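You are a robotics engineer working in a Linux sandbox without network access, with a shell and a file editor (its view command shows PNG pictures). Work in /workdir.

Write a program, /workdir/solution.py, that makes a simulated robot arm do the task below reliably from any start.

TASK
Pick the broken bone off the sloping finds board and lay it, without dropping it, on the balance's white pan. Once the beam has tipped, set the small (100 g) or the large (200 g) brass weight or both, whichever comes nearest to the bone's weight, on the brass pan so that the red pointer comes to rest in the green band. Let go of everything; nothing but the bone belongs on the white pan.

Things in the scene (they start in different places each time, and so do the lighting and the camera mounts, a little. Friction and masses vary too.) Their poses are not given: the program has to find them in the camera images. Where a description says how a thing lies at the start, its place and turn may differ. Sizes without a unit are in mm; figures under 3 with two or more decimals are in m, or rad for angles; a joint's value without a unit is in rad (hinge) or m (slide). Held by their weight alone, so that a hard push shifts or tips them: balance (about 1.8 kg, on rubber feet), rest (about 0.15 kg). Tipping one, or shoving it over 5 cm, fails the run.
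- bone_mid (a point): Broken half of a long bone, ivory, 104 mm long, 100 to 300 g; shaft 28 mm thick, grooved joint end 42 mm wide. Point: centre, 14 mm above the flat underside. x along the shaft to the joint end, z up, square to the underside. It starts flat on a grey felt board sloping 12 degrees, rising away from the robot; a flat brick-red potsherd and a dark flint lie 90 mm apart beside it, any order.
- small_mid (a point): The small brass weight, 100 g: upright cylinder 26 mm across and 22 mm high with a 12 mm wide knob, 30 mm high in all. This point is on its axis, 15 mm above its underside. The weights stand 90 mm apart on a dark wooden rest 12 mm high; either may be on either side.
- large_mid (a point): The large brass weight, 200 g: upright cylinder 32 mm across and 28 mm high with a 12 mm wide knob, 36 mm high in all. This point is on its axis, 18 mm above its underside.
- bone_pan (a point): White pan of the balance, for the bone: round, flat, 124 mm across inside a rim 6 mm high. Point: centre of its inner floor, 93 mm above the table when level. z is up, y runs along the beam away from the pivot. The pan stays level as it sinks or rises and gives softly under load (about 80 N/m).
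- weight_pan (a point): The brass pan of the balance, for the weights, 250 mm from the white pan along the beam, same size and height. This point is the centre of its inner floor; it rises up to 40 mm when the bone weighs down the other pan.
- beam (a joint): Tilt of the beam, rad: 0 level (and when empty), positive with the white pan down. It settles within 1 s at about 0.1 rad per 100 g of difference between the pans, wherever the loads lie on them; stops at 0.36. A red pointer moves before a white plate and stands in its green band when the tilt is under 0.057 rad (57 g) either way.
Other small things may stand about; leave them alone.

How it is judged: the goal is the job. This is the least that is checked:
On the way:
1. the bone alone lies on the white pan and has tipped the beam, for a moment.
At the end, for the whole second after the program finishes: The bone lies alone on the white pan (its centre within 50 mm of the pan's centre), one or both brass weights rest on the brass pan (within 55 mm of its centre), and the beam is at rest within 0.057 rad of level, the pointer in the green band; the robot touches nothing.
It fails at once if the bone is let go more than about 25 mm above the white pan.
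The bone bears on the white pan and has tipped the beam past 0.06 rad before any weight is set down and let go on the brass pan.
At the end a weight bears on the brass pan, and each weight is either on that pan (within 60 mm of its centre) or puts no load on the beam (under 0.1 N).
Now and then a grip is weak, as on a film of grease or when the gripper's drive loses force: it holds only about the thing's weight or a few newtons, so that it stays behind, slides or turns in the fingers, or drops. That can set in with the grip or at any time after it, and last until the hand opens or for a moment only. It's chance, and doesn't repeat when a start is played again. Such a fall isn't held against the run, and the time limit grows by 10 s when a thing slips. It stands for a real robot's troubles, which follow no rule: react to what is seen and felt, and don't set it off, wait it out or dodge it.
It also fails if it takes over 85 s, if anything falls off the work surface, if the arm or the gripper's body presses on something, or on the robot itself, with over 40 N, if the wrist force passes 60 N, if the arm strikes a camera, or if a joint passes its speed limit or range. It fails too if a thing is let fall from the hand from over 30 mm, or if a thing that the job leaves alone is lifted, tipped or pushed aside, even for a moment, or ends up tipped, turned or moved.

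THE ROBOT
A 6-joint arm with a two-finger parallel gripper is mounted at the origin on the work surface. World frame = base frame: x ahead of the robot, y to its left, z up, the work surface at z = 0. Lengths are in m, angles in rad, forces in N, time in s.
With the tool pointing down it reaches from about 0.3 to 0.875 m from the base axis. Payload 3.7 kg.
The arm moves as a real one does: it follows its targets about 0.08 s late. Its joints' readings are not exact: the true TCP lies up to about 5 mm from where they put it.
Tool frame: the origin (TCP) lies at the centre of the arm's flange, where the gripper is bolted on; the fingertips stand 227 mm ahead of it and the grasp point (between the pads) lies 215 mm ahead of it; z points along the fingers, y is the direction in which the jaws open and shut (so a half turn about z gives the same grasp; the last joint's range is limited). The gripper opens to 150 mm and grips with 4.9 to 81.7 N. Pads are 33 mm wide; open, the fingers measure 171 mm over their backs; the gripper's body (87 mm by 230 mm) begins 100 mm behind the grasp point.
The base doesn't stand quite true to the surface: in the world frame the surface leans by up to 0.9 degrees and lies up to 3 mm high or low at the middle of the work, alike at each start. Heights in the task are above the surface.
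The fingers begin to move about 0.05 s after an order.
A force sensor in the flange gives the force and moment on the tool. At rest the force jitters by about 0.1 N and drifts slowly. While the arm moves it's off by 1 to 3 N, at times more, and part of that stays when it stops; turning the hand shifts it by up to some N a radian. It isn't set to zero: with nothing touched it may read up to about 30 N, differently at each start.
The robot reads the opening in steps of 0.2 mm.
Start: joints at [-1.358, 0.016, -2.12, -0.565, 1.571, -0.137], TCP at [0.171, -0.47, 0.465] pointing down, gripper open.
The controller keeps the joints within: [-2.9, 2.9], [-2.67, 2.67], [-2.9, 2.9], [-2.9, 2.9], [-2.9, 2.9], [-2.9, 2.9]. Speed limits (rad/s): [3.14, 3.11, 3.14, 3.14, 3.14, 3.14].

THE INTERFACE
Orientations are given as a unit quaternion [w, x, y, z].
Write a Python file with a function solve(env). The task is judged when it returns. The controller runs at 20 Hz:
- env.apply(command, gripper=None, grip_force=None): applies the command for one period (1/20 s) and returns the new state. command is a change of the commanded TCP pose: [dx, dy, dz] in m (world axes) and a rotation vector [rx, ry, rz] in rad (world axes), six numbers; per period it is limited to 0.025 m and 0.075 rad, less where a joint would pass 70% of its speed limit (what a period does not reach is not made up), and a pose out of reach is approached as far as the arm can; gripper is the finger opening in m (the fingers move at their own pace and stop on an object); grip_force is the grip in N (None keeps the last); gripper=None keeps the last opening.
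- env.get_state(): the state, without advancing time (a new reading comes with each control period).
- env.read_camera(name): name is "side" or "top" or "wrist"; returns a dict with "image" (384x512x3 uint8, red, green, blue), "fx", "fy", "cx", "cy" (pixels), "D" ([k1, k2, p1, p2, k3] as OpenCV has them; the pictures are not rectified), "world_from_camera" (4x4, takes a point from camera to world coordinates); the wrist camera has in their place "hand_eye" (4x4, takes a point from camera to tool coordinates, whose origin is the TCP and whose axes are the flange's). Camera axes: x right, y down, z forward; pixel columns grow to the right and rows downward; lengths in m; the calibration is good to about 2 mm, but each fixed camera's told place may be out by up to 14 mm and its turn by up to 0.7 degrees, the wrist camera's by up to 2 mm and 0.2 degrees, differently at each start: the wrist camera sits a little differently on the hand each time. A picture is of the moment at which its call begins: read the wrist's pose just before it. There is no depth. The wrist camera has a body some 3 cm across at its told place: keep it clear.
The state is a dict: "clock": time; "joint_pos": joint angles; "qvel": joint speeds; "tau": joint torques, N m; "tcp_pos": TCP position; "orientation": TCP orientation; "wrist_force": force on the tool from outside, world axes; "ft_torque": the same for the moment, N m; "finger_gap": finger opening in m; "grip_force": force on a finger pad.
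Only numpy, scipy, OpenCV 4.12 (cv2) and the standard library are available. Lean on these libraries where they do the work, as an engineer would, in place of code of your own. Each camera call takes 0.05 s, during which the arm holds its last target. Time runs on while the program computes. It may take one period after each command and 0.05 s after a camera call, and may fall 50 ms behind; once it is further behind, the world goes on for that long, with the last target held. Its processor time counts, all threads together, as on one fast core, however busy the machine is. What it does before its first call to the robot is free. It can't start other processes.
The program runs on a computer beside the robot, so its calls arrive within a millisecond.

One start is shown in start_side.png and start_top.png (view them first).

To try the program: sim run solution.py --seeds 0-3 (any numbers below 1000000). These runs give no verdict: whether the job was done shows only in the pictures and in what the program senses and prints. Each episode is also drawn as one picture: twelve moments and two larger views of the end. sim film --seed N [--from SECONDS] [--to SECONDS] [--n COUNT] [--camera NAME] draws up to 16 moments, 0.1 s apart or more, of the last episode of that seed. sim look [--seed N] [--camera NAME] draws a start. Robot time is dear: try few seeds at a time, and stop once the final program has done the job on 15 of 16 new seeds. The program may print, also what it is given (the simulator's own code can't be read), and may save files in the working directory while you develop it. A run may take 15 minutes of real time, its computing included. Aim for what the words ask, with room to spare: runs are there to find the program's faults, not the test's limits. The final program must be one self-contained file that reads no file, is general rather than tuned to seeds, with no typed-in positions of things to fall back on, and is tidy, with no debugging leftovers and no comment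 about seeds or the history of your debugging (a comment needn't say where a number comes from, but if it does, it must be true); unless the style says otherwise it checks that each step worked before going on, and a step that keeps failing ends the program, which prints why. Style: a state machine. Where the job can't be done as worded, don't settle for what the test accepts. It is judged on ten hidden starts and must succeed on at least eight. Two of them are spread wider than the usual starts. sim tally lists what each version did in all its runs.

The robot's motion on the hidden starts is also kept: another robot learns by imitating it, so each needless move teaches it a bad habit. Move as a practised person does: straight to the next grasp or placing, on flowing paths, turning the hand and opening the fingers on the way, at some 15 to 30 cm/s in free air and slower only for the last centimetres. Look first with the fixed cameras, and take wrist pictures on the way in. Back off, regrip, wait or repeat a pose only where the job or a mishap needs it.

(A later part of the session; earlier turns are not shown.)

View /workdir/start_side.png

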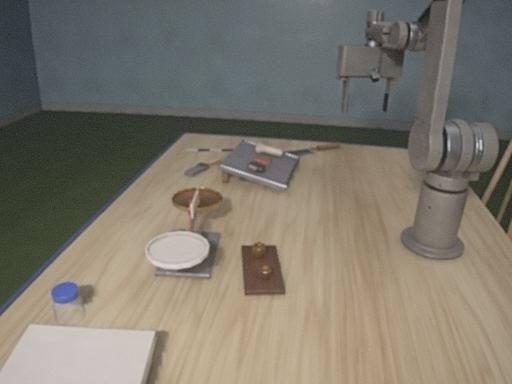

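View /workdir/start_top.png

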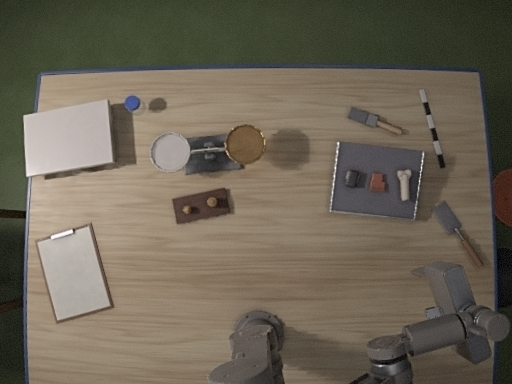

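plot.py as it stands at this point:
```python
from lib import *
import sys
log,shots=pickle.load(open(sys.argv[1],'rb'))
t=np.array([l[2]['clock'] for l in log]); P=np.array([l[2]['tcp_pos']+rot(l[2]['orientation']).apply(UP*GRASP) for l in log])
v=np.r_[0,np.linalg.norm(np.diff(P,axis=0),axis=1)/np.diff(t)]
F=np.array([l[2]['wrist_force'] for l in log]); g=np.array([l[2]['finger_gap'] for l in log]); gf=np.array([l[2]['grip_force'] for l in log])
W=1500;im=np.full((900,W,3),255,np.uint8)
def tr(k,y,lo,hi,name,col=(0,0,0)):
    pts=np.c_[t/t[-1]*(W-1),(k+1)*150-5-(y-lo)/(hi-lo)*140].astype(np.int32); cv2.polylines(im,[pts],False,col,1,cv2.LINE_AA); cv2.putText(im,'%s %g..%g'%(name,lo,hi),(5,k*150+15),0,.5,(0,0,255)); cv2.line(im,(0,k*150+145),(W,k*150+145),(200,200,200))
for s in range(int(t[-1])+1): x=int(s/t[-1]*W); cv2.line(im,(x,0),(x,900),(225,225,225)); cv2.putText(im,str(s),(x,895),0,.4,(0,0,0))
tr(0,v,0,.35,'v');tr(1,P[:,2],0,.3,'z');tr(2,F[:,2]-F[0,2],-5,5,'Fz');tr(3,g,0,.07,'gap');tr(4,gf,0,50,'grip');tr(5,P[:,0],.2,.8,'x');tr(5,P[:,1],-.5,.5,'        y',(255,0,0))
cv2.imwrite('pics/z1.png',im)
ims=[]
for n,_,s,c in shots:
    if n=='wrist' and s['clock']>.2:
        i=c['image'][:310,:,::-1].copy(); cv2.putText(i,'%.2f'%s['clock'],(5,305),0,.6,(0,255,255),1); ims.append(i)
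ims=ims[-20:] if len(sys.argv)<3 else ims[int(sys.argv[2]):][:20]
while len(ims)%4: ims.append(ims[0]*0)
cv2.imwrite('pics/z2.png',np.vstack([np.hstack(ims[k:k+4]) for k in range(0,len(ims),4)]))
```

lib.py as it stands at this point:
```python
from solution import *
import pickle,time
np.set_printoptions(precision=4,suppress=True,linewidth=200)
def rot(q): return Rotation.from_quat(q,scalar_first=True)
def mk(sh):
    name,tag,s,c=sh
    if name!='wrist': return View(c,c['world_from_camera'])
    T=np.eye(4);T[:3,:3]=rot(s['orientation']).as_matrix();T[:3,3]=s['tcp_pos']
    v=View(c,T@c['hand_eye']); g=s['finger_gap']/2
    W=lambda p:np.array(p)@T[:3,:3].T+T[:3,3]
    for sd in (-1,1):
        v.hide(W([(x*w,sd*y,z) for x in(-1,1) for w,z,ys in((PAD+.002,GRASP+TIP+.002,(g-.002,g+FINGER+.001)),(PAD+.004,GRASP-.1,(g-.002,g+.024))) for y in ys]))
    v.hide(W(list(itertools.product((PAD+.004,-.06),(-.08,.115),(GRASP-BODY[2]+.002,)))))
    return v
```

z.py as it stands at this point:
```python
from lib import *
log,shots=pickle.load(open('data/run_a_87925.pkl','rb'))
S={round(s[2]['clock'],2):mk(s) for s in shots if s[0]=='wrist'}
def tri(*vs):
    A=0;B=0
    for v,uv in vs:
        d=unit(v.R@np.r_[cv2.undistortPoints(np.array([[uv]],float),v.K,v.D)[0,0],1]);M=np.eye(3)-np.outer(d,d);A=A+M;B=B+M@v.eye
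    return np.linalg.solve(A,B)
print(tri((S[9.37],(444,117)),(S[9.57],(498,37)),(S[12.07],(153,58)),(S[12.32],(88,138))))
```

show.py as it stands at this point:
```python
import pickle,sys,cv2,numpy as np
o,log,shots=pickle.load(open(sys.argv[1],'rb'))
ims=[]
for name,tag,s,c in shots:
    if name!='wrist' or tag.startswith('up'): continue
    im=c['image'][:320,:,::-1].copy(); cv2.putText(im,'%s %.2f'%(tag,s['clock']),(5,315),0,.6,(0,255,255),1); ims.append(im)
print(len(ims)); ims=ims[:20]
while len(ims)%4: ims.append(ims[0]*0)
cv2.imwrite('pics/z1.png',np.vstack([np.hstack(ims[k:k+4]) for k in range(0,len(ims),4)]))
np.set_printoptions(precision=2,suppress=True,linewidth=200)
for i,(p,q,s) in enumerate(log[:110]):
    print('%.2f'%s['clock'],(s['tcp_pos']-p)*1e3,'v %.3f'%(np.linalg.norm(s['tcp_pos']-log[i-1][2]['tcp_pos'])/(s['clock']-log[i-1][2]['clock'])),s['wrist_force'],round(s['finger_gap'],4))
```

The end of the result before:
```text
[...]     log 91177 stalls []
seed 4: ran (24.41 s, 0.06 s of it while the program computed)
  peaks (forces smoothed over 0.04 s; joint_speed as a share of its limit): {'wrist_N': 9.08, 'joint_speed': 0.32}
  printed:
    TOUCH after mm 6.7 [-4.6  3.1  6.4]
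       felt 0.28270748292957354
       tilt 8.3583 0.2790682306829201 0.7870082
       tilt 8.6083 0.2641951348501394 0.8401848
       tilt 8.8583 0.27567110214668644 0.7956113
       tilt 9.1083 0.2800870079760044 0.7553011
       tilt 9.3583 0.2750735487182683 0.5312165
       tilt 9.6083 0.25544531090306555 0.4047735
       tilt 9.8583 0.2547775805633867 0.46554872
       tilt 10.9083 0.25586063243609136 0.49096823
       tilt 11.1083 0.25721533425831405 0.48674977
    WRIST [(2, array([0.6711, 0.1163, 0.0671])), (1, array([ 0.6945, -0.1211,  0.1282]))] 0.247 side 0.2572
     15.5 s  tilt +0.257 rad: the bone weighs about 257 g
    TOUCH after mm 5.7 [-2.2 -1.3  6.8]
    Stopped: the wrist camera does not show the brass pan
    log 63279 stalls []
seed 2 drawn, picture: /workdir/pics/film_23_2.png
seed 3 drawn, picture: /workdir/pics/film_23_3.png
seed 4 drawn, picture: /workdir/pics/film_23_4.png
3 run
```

```bash
cd /workdir; python3 plot.py data/run_t_79081.pkl; cat > z.py <<'E'
from lib import *
log,shots=pickle.load(open('data/run_t_79081.pkl','rb'))
for c,g,s in log:
    if 17.6<s['clock']<19.2: print(round(s['clock'],2),s['tcp_pos'],s['finger_gap'],round(s['grip_force'],1),s['wrist_force'].round(1))
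a=[x[3]['image'] for x in shots[-5:-2]]
log,shots=pickle.load(open('data/run_t_63279.pkl','rb'))
sd=[x for x in shots if x[0]=='side']
b=[cv2.resize(x[3]['image'][170:266,120:248],(512,384),interpolation=cv2.INTER_CUBIC) for x in sd[:9]]
w=[x[3]['image'] for x in shots if x[0]=='wrist'][-3:]
cv2.imwrite('pics/z2.png',np.vstack([np.hstack(a),np.hstack([b[0],b[1],b[2]]),np.hstack([b[4],b[6],b[8]]),np.hstack(w)])[:,:,::-1])
E
python3 z.py
```

View /workdir/pics/z2.png

```text
17.65 [0.4454 0.3307 0.2378] 0.060003 0.0 [-0.6 -0.3 -6.2]
17.7 [0.4454 0.3307 0.2374] 0.060003 0.0 [-0.7 -0.3 -6.5]
17.75 [0.4454 0.3307 0.237 ] 0.060003 0.0 [-1.   0.1 -6.6]
17.8 [0.4454 0.3307 0.2366] 0.060003 0.0 [-1.1 -0.2 -5.9]
17.85 [0.4454 0.3307 0.2362] 0.060003 2.0 [-2.1 -1.2 -2.2]
17.9 [0.4454 0.3307 0.2362] 0.060003 1.4 [-1.4 -0.2 -4. ]
17.95 [0.4451 0.3305 0.2379] 0.060003 0.0 [-1.5 -0.6 -7.4]
18.0 [0.4451 0.3305 0.2416] 0.060003 0.0 [-0.8 -0.2 -5.7]
18.05 [0.4452 0.3305 0.2444] 0.060003 0.0 [-0.5 -0.3 -4.8]
18.1 [0.4453 0.3306 0.2451] 0.060003 0.0 [-0.9  0.2 -5.4]
18.15 [0.4452 0.3306 0.2449] 0.060003 0.0 [-0.9  0.1 -6.1]
18.2 [0.4452 0.3306 0.2448] 0.060003 0.0 [-0.9  0.2 -5.6]
18.25 [0.4452 0.3306 0.2448] 0.060003 0.0 [-0.8  0.3 -5.4]
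18.3 [0.4453 0.3306 0.2448] 0.056109 0.0 [-0.8  0.4 -5.4]
18.35 [0.4453 0.3306 0.2448] 0.049028999999999996 0.0 [-0.6  0.2 -5.6]
18.4 [0.4454 0.3306 0.2447] 0.040887 0.0 [-0.8  0.4 -5.7]
18.45 [0.4454 0.3306 0.2446] 0.032214 0.0 [-0.8  0.3 -5.5]
18.5 [0.4454 0.3307 0.2446] 0.031328999999999996 30.0 [-1.8  0.2 -3.8]
18.55 [0.4454 0.3307 0.2446] 0.031328999999999996 30.0 [-1.9  0.1 -3.9]
18.6 [0.4454 0.3307 0.2446] 0.031328999999999996 30.0 [-1.4  0.1 -2.6]
18.65 [0.4455 0.3307 0.2446] 0.031328999999999996 30.0 [-0.2  0.5 -6.4]
18.7 [0.4453 0.3306 0.2451] 0.031682999999999996 7.8 [-0.6 -0.2 -7.2]
18.75 [0.4451 0.3305 0.2475] 0.03186 5.2 [-0.8  0.2 -8.2]
18.8 [0.445  0.3304 0.2524] 0.031682999999999996 4.9 [-0.4  0.4 -7.5]
18.85 [0.4451 0.3305 0.2594] 0.031506 4.9 [-0.2  0.7 -8.1]
18.9 [0.4452 0.3305 0.2682] 0.020886 0.0 [-1.2  0.5 -7.7]
18.95 [0.4456 0.3299 0.2786] 0.007434 0.0 [-1.3  1.4 -7.3]
19.0 [0.4467 0.3281 0.2898] 0.002655 0.0 [-1.   0.8 -7.2]
19.05 [0.4483 0.3256 0.3002] 0.0008849999999999999 0.0 [-1.6 -0.3 -5.9]
19.1 [0.4496 0.3234 0.3084] 0.000531 0.0 [-1.  -0.1 -4.9]
19.15 [0.4506 0.3219 0.3135] 0.000531 0.0 [-0.3 -0.  -4.6]
```

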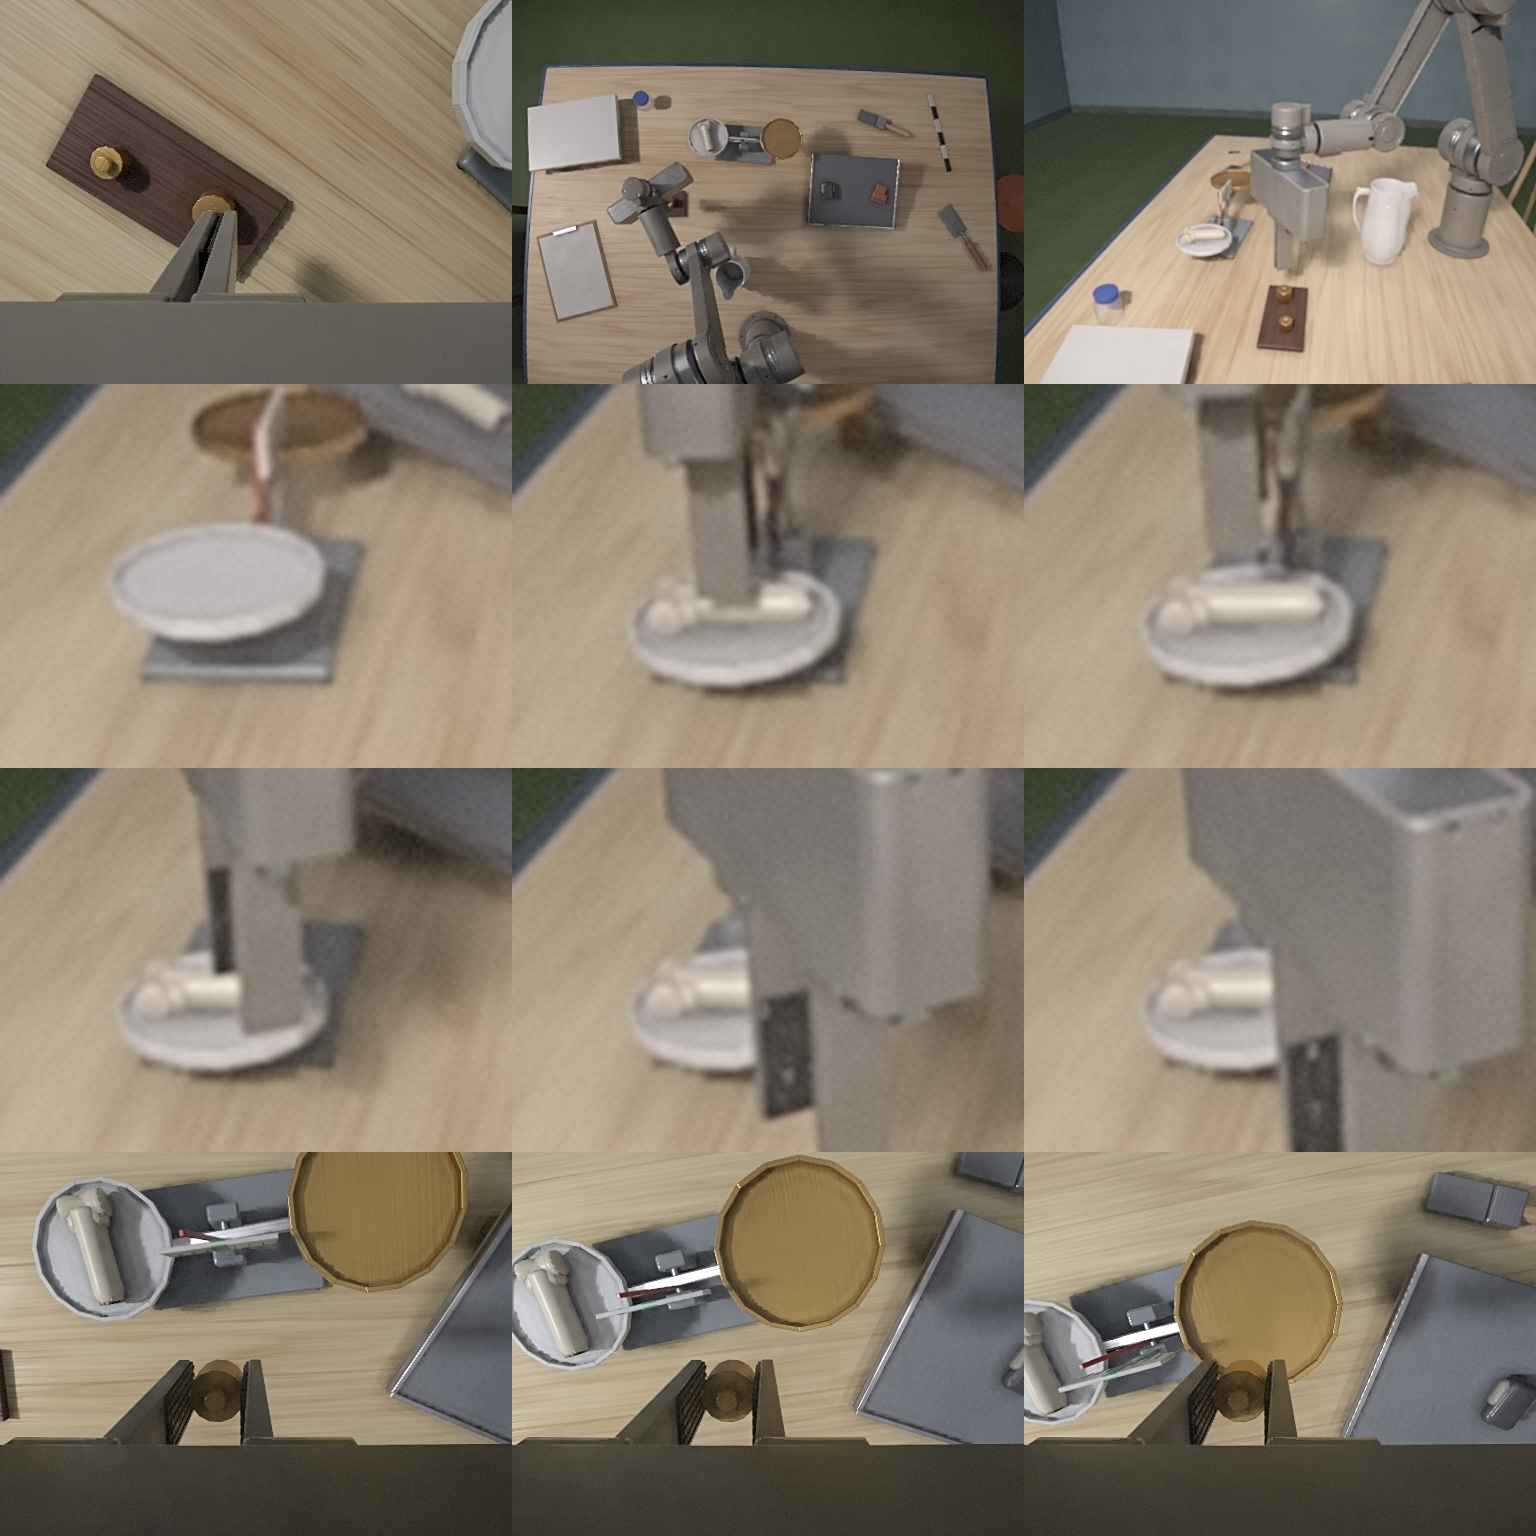

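```bash
cd /workdir; cat > z.py <<'E'
from lib import *
import glob
def prof(v,c,feat):
    P=Plan(v,c,.11,.0014); f=feat(P); _,pk,_,px=cv2.minMaxLoc(P.ring_score(f,.065)); o=circle(48)[:,:2]
    e,g=P.edges(f,np.array(px)+o*.065/.0014,o,5,.04); r=np.linalg.norm(e-px,axis=1)*1.4
    return P,f,pk,e,g
log,shots=pickle.load(open('data/run_t_63279.pkl','rb'))
W=[mk(s) for s in shots if s[0]=='wrist'][-3:]
rows=[]
cm=lambda a:cv2.applyColorMap(np.clip((a-np.median(a))*150+100,0,255).astype(np.uint8),cv2.COLORMAP_TURBO)
for v in W:
    P,f,pk,e,g=prof(v,np.array([.69,-.12,.13]),brassiness)
    ims=[cv2.resize(cm(x),None,fx=3,fy=3) for x in (f,P.light,f+.5*P.light)]
    for p,k in zip(e,g): cv2.circle(ims[0],tuple((p*3+1).astype(int)),2,(0,0,0) if k else (255,255,255),-1)
    rows.append(np.hstack(ims))
cv2.imwrite('pics/z1.png',np.vstack(rows))
E
python3 z.py
```

View /workdir/pics/z1.png

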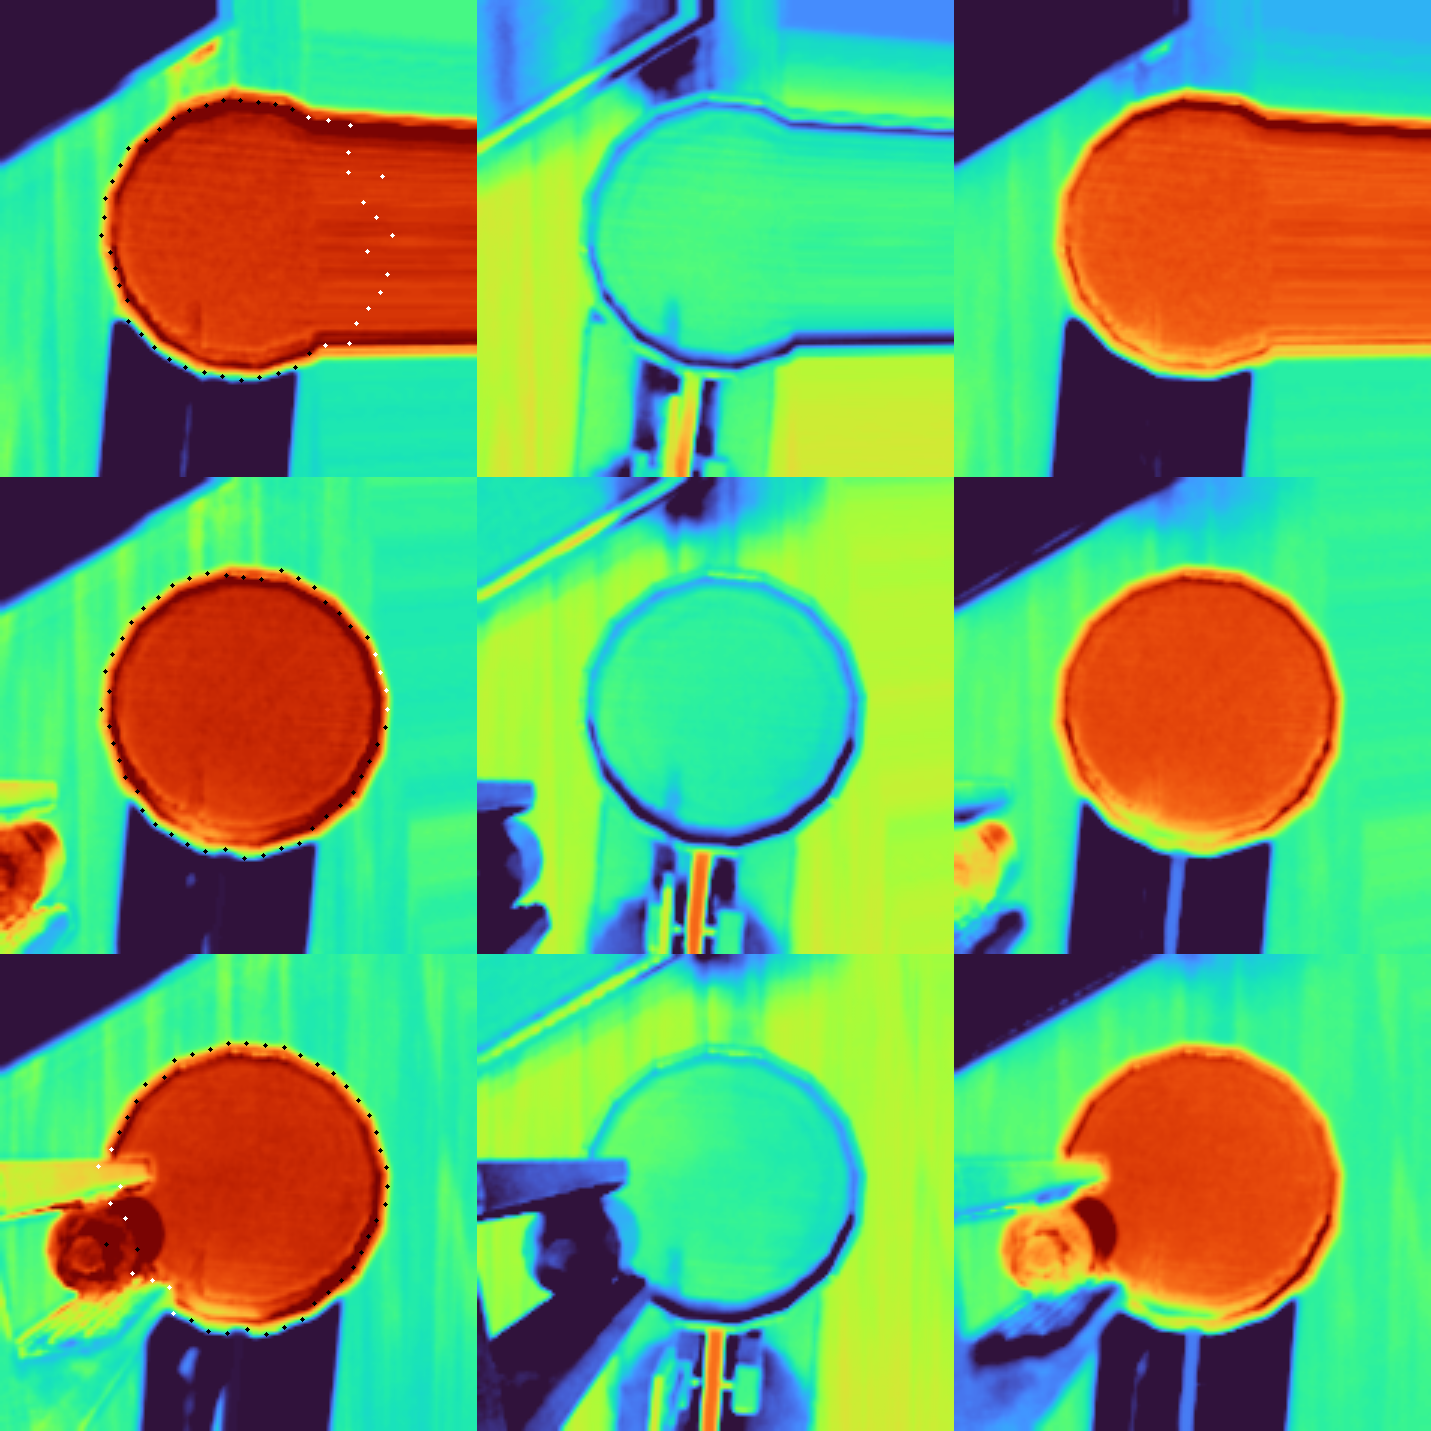

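```bash
cd /workdir; cat > z.py <<'E'
from lib import *
import glob,solution
F={'old':brassiness,'mix':lambda p:2*p.yellow+p.warmth+.6*p.light,'clip':lambda p:4*np.minimum(p.warmth,.5),'clipy':lambda p:6*np.minimum(p.yellow,.32)}
for f in sorted(glob.glob('data/run_*')):
    log,shots=pickle.load(open(f,'rb'))
    top=mk([s for s in shots if s[0]=='top'][0]); w,b=find_pans(top); B=Balance(w,b,mk([s for s in shots if s[0]=='side'][0]))
    for s in shots:
        if s[0]=='side': B.tilt=B.read(mk(s)) or B.tilt
        if s[0]=='wrist':
            v=mk(s); out=[]
            if np.mean(map_coordinates(v.free,v.project(B.rim('brass')+circle(24)*.066).T[::-1],order=0))<.65: continue
            for k,ft in F.items():
                D=DiscFix(B.rim('brass'),.1,.04,PAN_RADIUS,ft,PAN_WALL)
                out.append(str(((D.centre-B.rim('brass'))*1e3).round().astype(int)).ljust(16) if D.add(v) else '-'.ljust(16))
            print(f[-9:-4],'%5.2f'%s[2]['clock'],*out)
E
python3 z.py
cat > z3.py <<'E'
from lib import *
import glob,solution
def gauge(B,ref,sd,feat,k,arc,band):
    def sl(p):
        f=feat(p); gx,gy=(cv2.Sobel(f,-1,*o)/8 for o in((1,0),(0,1))); return np.array([gx,gy])/(cv2.magnitude(gx,gy)+k)
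    p=B.plan(ref,0); x,y=np.indices(p.free.shape)[::-1]-p.middle[0]; r=np.hypot(x,y); d=unit((ref.eye-B.seen_at)[:2])
    g=sl(p); pat=g*(np.abs(r*p.step-.068)<band)*(g[0]*x+g[1]*y<0)*((x*d[0]+y*d[1])>arc*r); pat/=np.sum(pat**2)
    m=lambda t:-np.sum(sl(B.plan(sd,t))*pat)
    r=min(np.arange(-.36,.37,.02),key=m); b=minimize_scalar(m,bounds=(r-.02,r+.02),options={'xatol':3e-4}); return '%.3f(%.2f)'%(b.x,-b.fun)
lin=lambda p:np.exp(p.light-5.3)-2*p.warmth
V=[(whiteness,.03,-1,.009),(whiteness,.03,-.5,.009),(lin,.03,-.5,.009),(lin,.1,-.5,.009),(lin,.06,-.5,.013),(lambda p:np.exp(p.light-5.3)-1*p.warmth,.06,-.5,.013)]
for f in sorted(glob.glob('data/run_*')):
    log,shots=pickle.load(open(f,'rb'))
    top=mk([s for s in shots if s[0]=='top'][0]); S=[s for s in shots if s[0]=='side']; B=Balance(*find_pans(top),mk(S[0]))
    for s in S: print(f[-9:-4],'%5.2f'%s[2]['clock'],*[gauge(B,mk(S[0]),mk(s),*v) for v in V])
E
python3 z3.py
```

```text
60583  5.25 [  8 -13  -8]    [ 5 -9  1]       [ 4 -9  3]       [ 4 -9  3]      
60583 11.20 [  5 -10   0]    [  5 -10   0]    [ 5 -9  2]       [ 5 -9  2]      
60583 11.45 [  5 -10   2]    [ 5 -9  2]       [  5 -10   4]    [  5 -10   4]   
60583 11.75 [  7 -11  -3]    [  6 -11   4]    [  6 -11   6]    [  6 -11   5]   
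87925  5.92 -                -                [-13   1   5]    [-13   1   5]   
87925 11.82 [-13  -2  -8]    [-14  -2  -7]    [-15   0   4]    [-15   0   5]   
87925 12.07 [-14  -4 -15]    [-13   0  -2]    [-14   0   5]    [-14   0   6]   
87925 12.32 -                [-13  -1   5]    [-13  -1   6]    [-12  -1   7]   
63279  6.31 [ 9  3 -8]       [ 9  3 -7]       [9 3 3]          [8 4 3]         
63279  6.56 [  9   0 -11]    [10  2 -7]       [9 4 2]          [9 5 3]         
63279 13.36 [ 9  4 -5]       [10  4  0]       [9 4 4]          [9 4 5]         
63279 14.26 -                [10  3 -4]       [9 6 5]          [9 6 6]         
63279 15.46 [11  4 -3]       [9 4 3]          [9 4 5]          [9 3 5]         
63279 22.41 -                [ 9  3 -6]       [9 4 5]          [9 4 6]         
63279 22.66 -                [9 4 3]          [9 3 5]          [9 3 6]         
63279 22.91 -                [9 3 4]          [10  3  5]       [10  2  5]      
79081  6.85 [-21   0  -8]    [-21   1  -6]    [-22   3   5]    [-22   3   5]   
79081  7.10 -                [-21   0  -6]    -                -               
79081 11.90 [-21   0  -6]    [-21   1  -5]    [-21   2   6]    [-21   2   6]   
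79081 12.80 -                [-21  -1  -6]    [-21   3   5]    [-21   3   6]   
79081 14.00 -                [-21   1   2]    [-21   1   6]    [-21   1   6]   
91177  8.02 [-7  9 -8]       [-7  9 -8]       [-7 12  4]       [-7 12  5]      
91177 13.07 -                [-5 11 -5]       [-6 12  6]       [-6 12  6]      
91177 13.97 [-5  8 -6]       [-6  8 -6]       [-6 13  5]       [-6 13  6]      
91177 15.17 [-6  9 -9]       [-5 12 -2]       [-6 11  5]       [-6 11  6]      
91177 15.37 [-6  9 -9]       [-5 10 -5]       [-7 11  5]       [-7 11  6]      
91177 15.67 [ -7   8 -13]    [-6 12  3]       [-7 12  5]       [-7 12  5]      
91177 19.77 -                [-7 12  3]       [-7 12  5]       [-7 12  5]      
91177 20.02 [-6  9 -7]       [-7 11  3]       [-7 11  5]       [-7 11  6]      
91177 20.32 [-7  9 -5]       [-6 11  4]       [-6 11  6]       [-6 11  7]      
91177 24.47 [ -9   5 -18]    [-6 11 -6]       [-6 12  5]       [-6 12  6]      
91177 25.37 [-6  7 -8]       [-6  8 -8]       [-6 12  5]       [-6 13  5]      
91177 26.57 [ -7   9 -15]    [-6  8 -6]       [-7 11  6]       [-7 11  7]      
60583  0.10 -0.000(1.00) 0.005(1.00) 0.002(1.00) 0.002(1.00) -0.000(1.00) -0.000(1.00)
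60583  7.30 0.223(0.81) 0.231(0.90) 0.229(0.85) 0.228(0.83) 0.227(0.80) 0.225(0.79)
60583  7.55 0.221(0.87) 0.234(0.94) 0.231(0.91) 0.231(0.92) 0.230(0.86) 0.229(0.86)
60583 13.30 0.027(0.90) 0.031(0.89) 0.030(0.87) 0.030(0.87) 0.026(0.84) 0.026(0.84)
60583 13.55 0.028(0.90) 0.031(0.89) 0.031(0.87) 0.028(0.87) 0.026(0.84) 0.026(0.84)
60583 13.65 0.028(0.90) 0.031(0.89) 0.030(0.87) 0.029(0.87) 0.026(0.84) 0.027(0.84)
87925  0.10 0.000(1.00) 0.008(1.01) 0.007(1.01) 0.009(1.02) 0.002(1.00) 0.001(1.00)
87925  7.87 0.122(0.86) 0.125(0.94) 0.125(0.94) 0.130(0.97) 0.122(0.92) 0.120(0.92)
87925  8.12 0.122(0.94) 0.124(0.94) 0.125(0.94) 0.128(0.97) 0.122(0.92) 0.120(0.93)
87925 14.02 0.030(0.96) 0.037(0.98) 0.037(0.97) 0.037(1.00) 0.029(0.94) 0.029(0.96)
87925 14.27 0.029(0.95) 0.037(0.97) 0.035(0.97) 0.036(1.00) 0.029(0.94) 0.028(0.95)
87925 14.37 0.029(0.95) 0.036(0.97) 0.035(0.96) 0.036(1.00) 0.031(0.94) 0.029(0.95)
63279  0.10 -0.000(1.00) 0.011(1.02) 0.010(1.01) 0.011(1.02) 0.001(1.00) 0.002(1.00)
63279  8.36 0.279(0.79) 0.291(0.93) 0.291(0.94) 0.292(1.02) 0.280(0.89) 0.277(0.90)
63279  8.61 0.264(0.84) 0.291(0.93) 0.291(0.94) 0.291(1.02) 0.278(0.89) 0.276(0.90)
63279  8.86 0.276(0.80) 0.291(0.93) 0.292(0.93) 0.293(1.00) 0.280(0.87) 0.277(0.87)
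63279  9.11 0.280(0.76) 0.295(0.93) 0.295(0.91) 0.295(0.96) 0.280(0.87) 0.275(0.87)
63279  9.36 0.275(0.53) 0.282(0.62) 0.292(0.65) 0.290(0.65) 0.273(0.65) 0.271(0.58)
63279  9.61 0.255(0.41) 0.286(0.45) 0.288(0.49) 0.286(0.49) 0.268(0.45) 0.268(0.38)
63279  9.86 0.254(0.47) 0.270(0.47) 0.272(0.51) 0.283(0.52) 0.270(0.51) 0.265(0.44)
63279 10.91 0.256(0.49) 0.273(0.51) 0.272(0.55) 0.290(0.56) 0.265(0.54) 0.265(0.47)
63279 11.11 0.257(0.49) 0.269(0.51) 0.280(0.54) 0.285(0.56) 0.268(0.54) 0.268(0.47)
63279 23.06 0.263(0.87) 0.290(0.95) 0.289(0.96) 0.293(1.03) 0.278(0.90) 0.274(0.91)
79081  0.10 -0.003(1.00) -0.003(1.00) -0.004(1.00) -0.004(1.00) -0.002(1.00) -0.002(1.00)
79081  8.95 0.219(0.78) 0.221(0.89) 0.222(0.90) 0.226(0.94) 0.228(0.87) 0.228(0.87)
79081  9.20 0.220(0.79) 0.223(0.91) 0.220(0.91) 0.226(0.95) 0.229(0.89) 0.229(0.89)
79081 10.25 0.218(0.77) 0.222(0.91) 0.219(0.91) 0.227(0.94) 0.228(0.88) 0.229(0.88)
79081 10.45 0.220(0.77) 0.221(0.90) 0.222(0.90) 0.226(0.94) 0.228(0.88) 0.230(0.88)
79081 20.55 0.220(0.76) 0.221(0.90) 0.221(0.91) 0.227(0.94) 0.228(0.88) 0.227(0.89)
79081 20.65 0.218(0.76) 0.220(0.90) 0.220(0.91) 0.226(0.94) 0.228(0.88) 0.227(0.89)
91177  0.10 -0.001(1.00) -0.001(1.00) -0.005(1.00) -0.004(1.00) -0.001(1.00) -0.001(1.00)
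91177 10.02 0.220(0.86) 0.221(0.92) 0.222(0.92) 0.225(0.97) 0.227(0.91) 0.227(0.93)
91177 10.27 0.224(0.84) 0.220(0.92) 0.222(0.92) 0.225(0.97) 0.227(0.91) 0.227(0.93)
91177 10.52 0.223(0.83) 0.222(0.91) 0.222(0.92) 0.223(0.96) 0.227(0.90) 0.227(0.93)
91177 11.57 0.223(0.83) 0.221(0.91) 0.221(0.92) 0.226(0.96) 0.226(0.90) 0.227(0.93)
91177 11.77 0.223(0.84) 0.221(0.92) 0.221(0.92) 0.224(0.96) 0.227(0.90) 0.227(0.93)
91177 21.82 0.034(0.86) 0.032(0.95) 0.031(0.95) 0.032(0.97) 0.035(0.94) 0.034(0.95)
91177 22.07 0.032(0.86) 0.031(0.95) 0.029(0.95) 0.031(0.97) 0.032(0.95) 0.032(0.95)
91177 23.12 0.033(0.86) 0.031(0.95) 0.030(0.95) 0.029(0.97) 0.033(0.95) 0.033(0.96)
91177 23.32 0.033(0.86) 0.032(0.95) 0.030(0.95) 0.030(0.97) 0.033(0.95) 0.033(0.95)
91177 26.67 0.033(0.85) 0.033(0.95) 0.030(0.94) 0.030(0.97) 0.033(0.94) 0.033(0.95)
```

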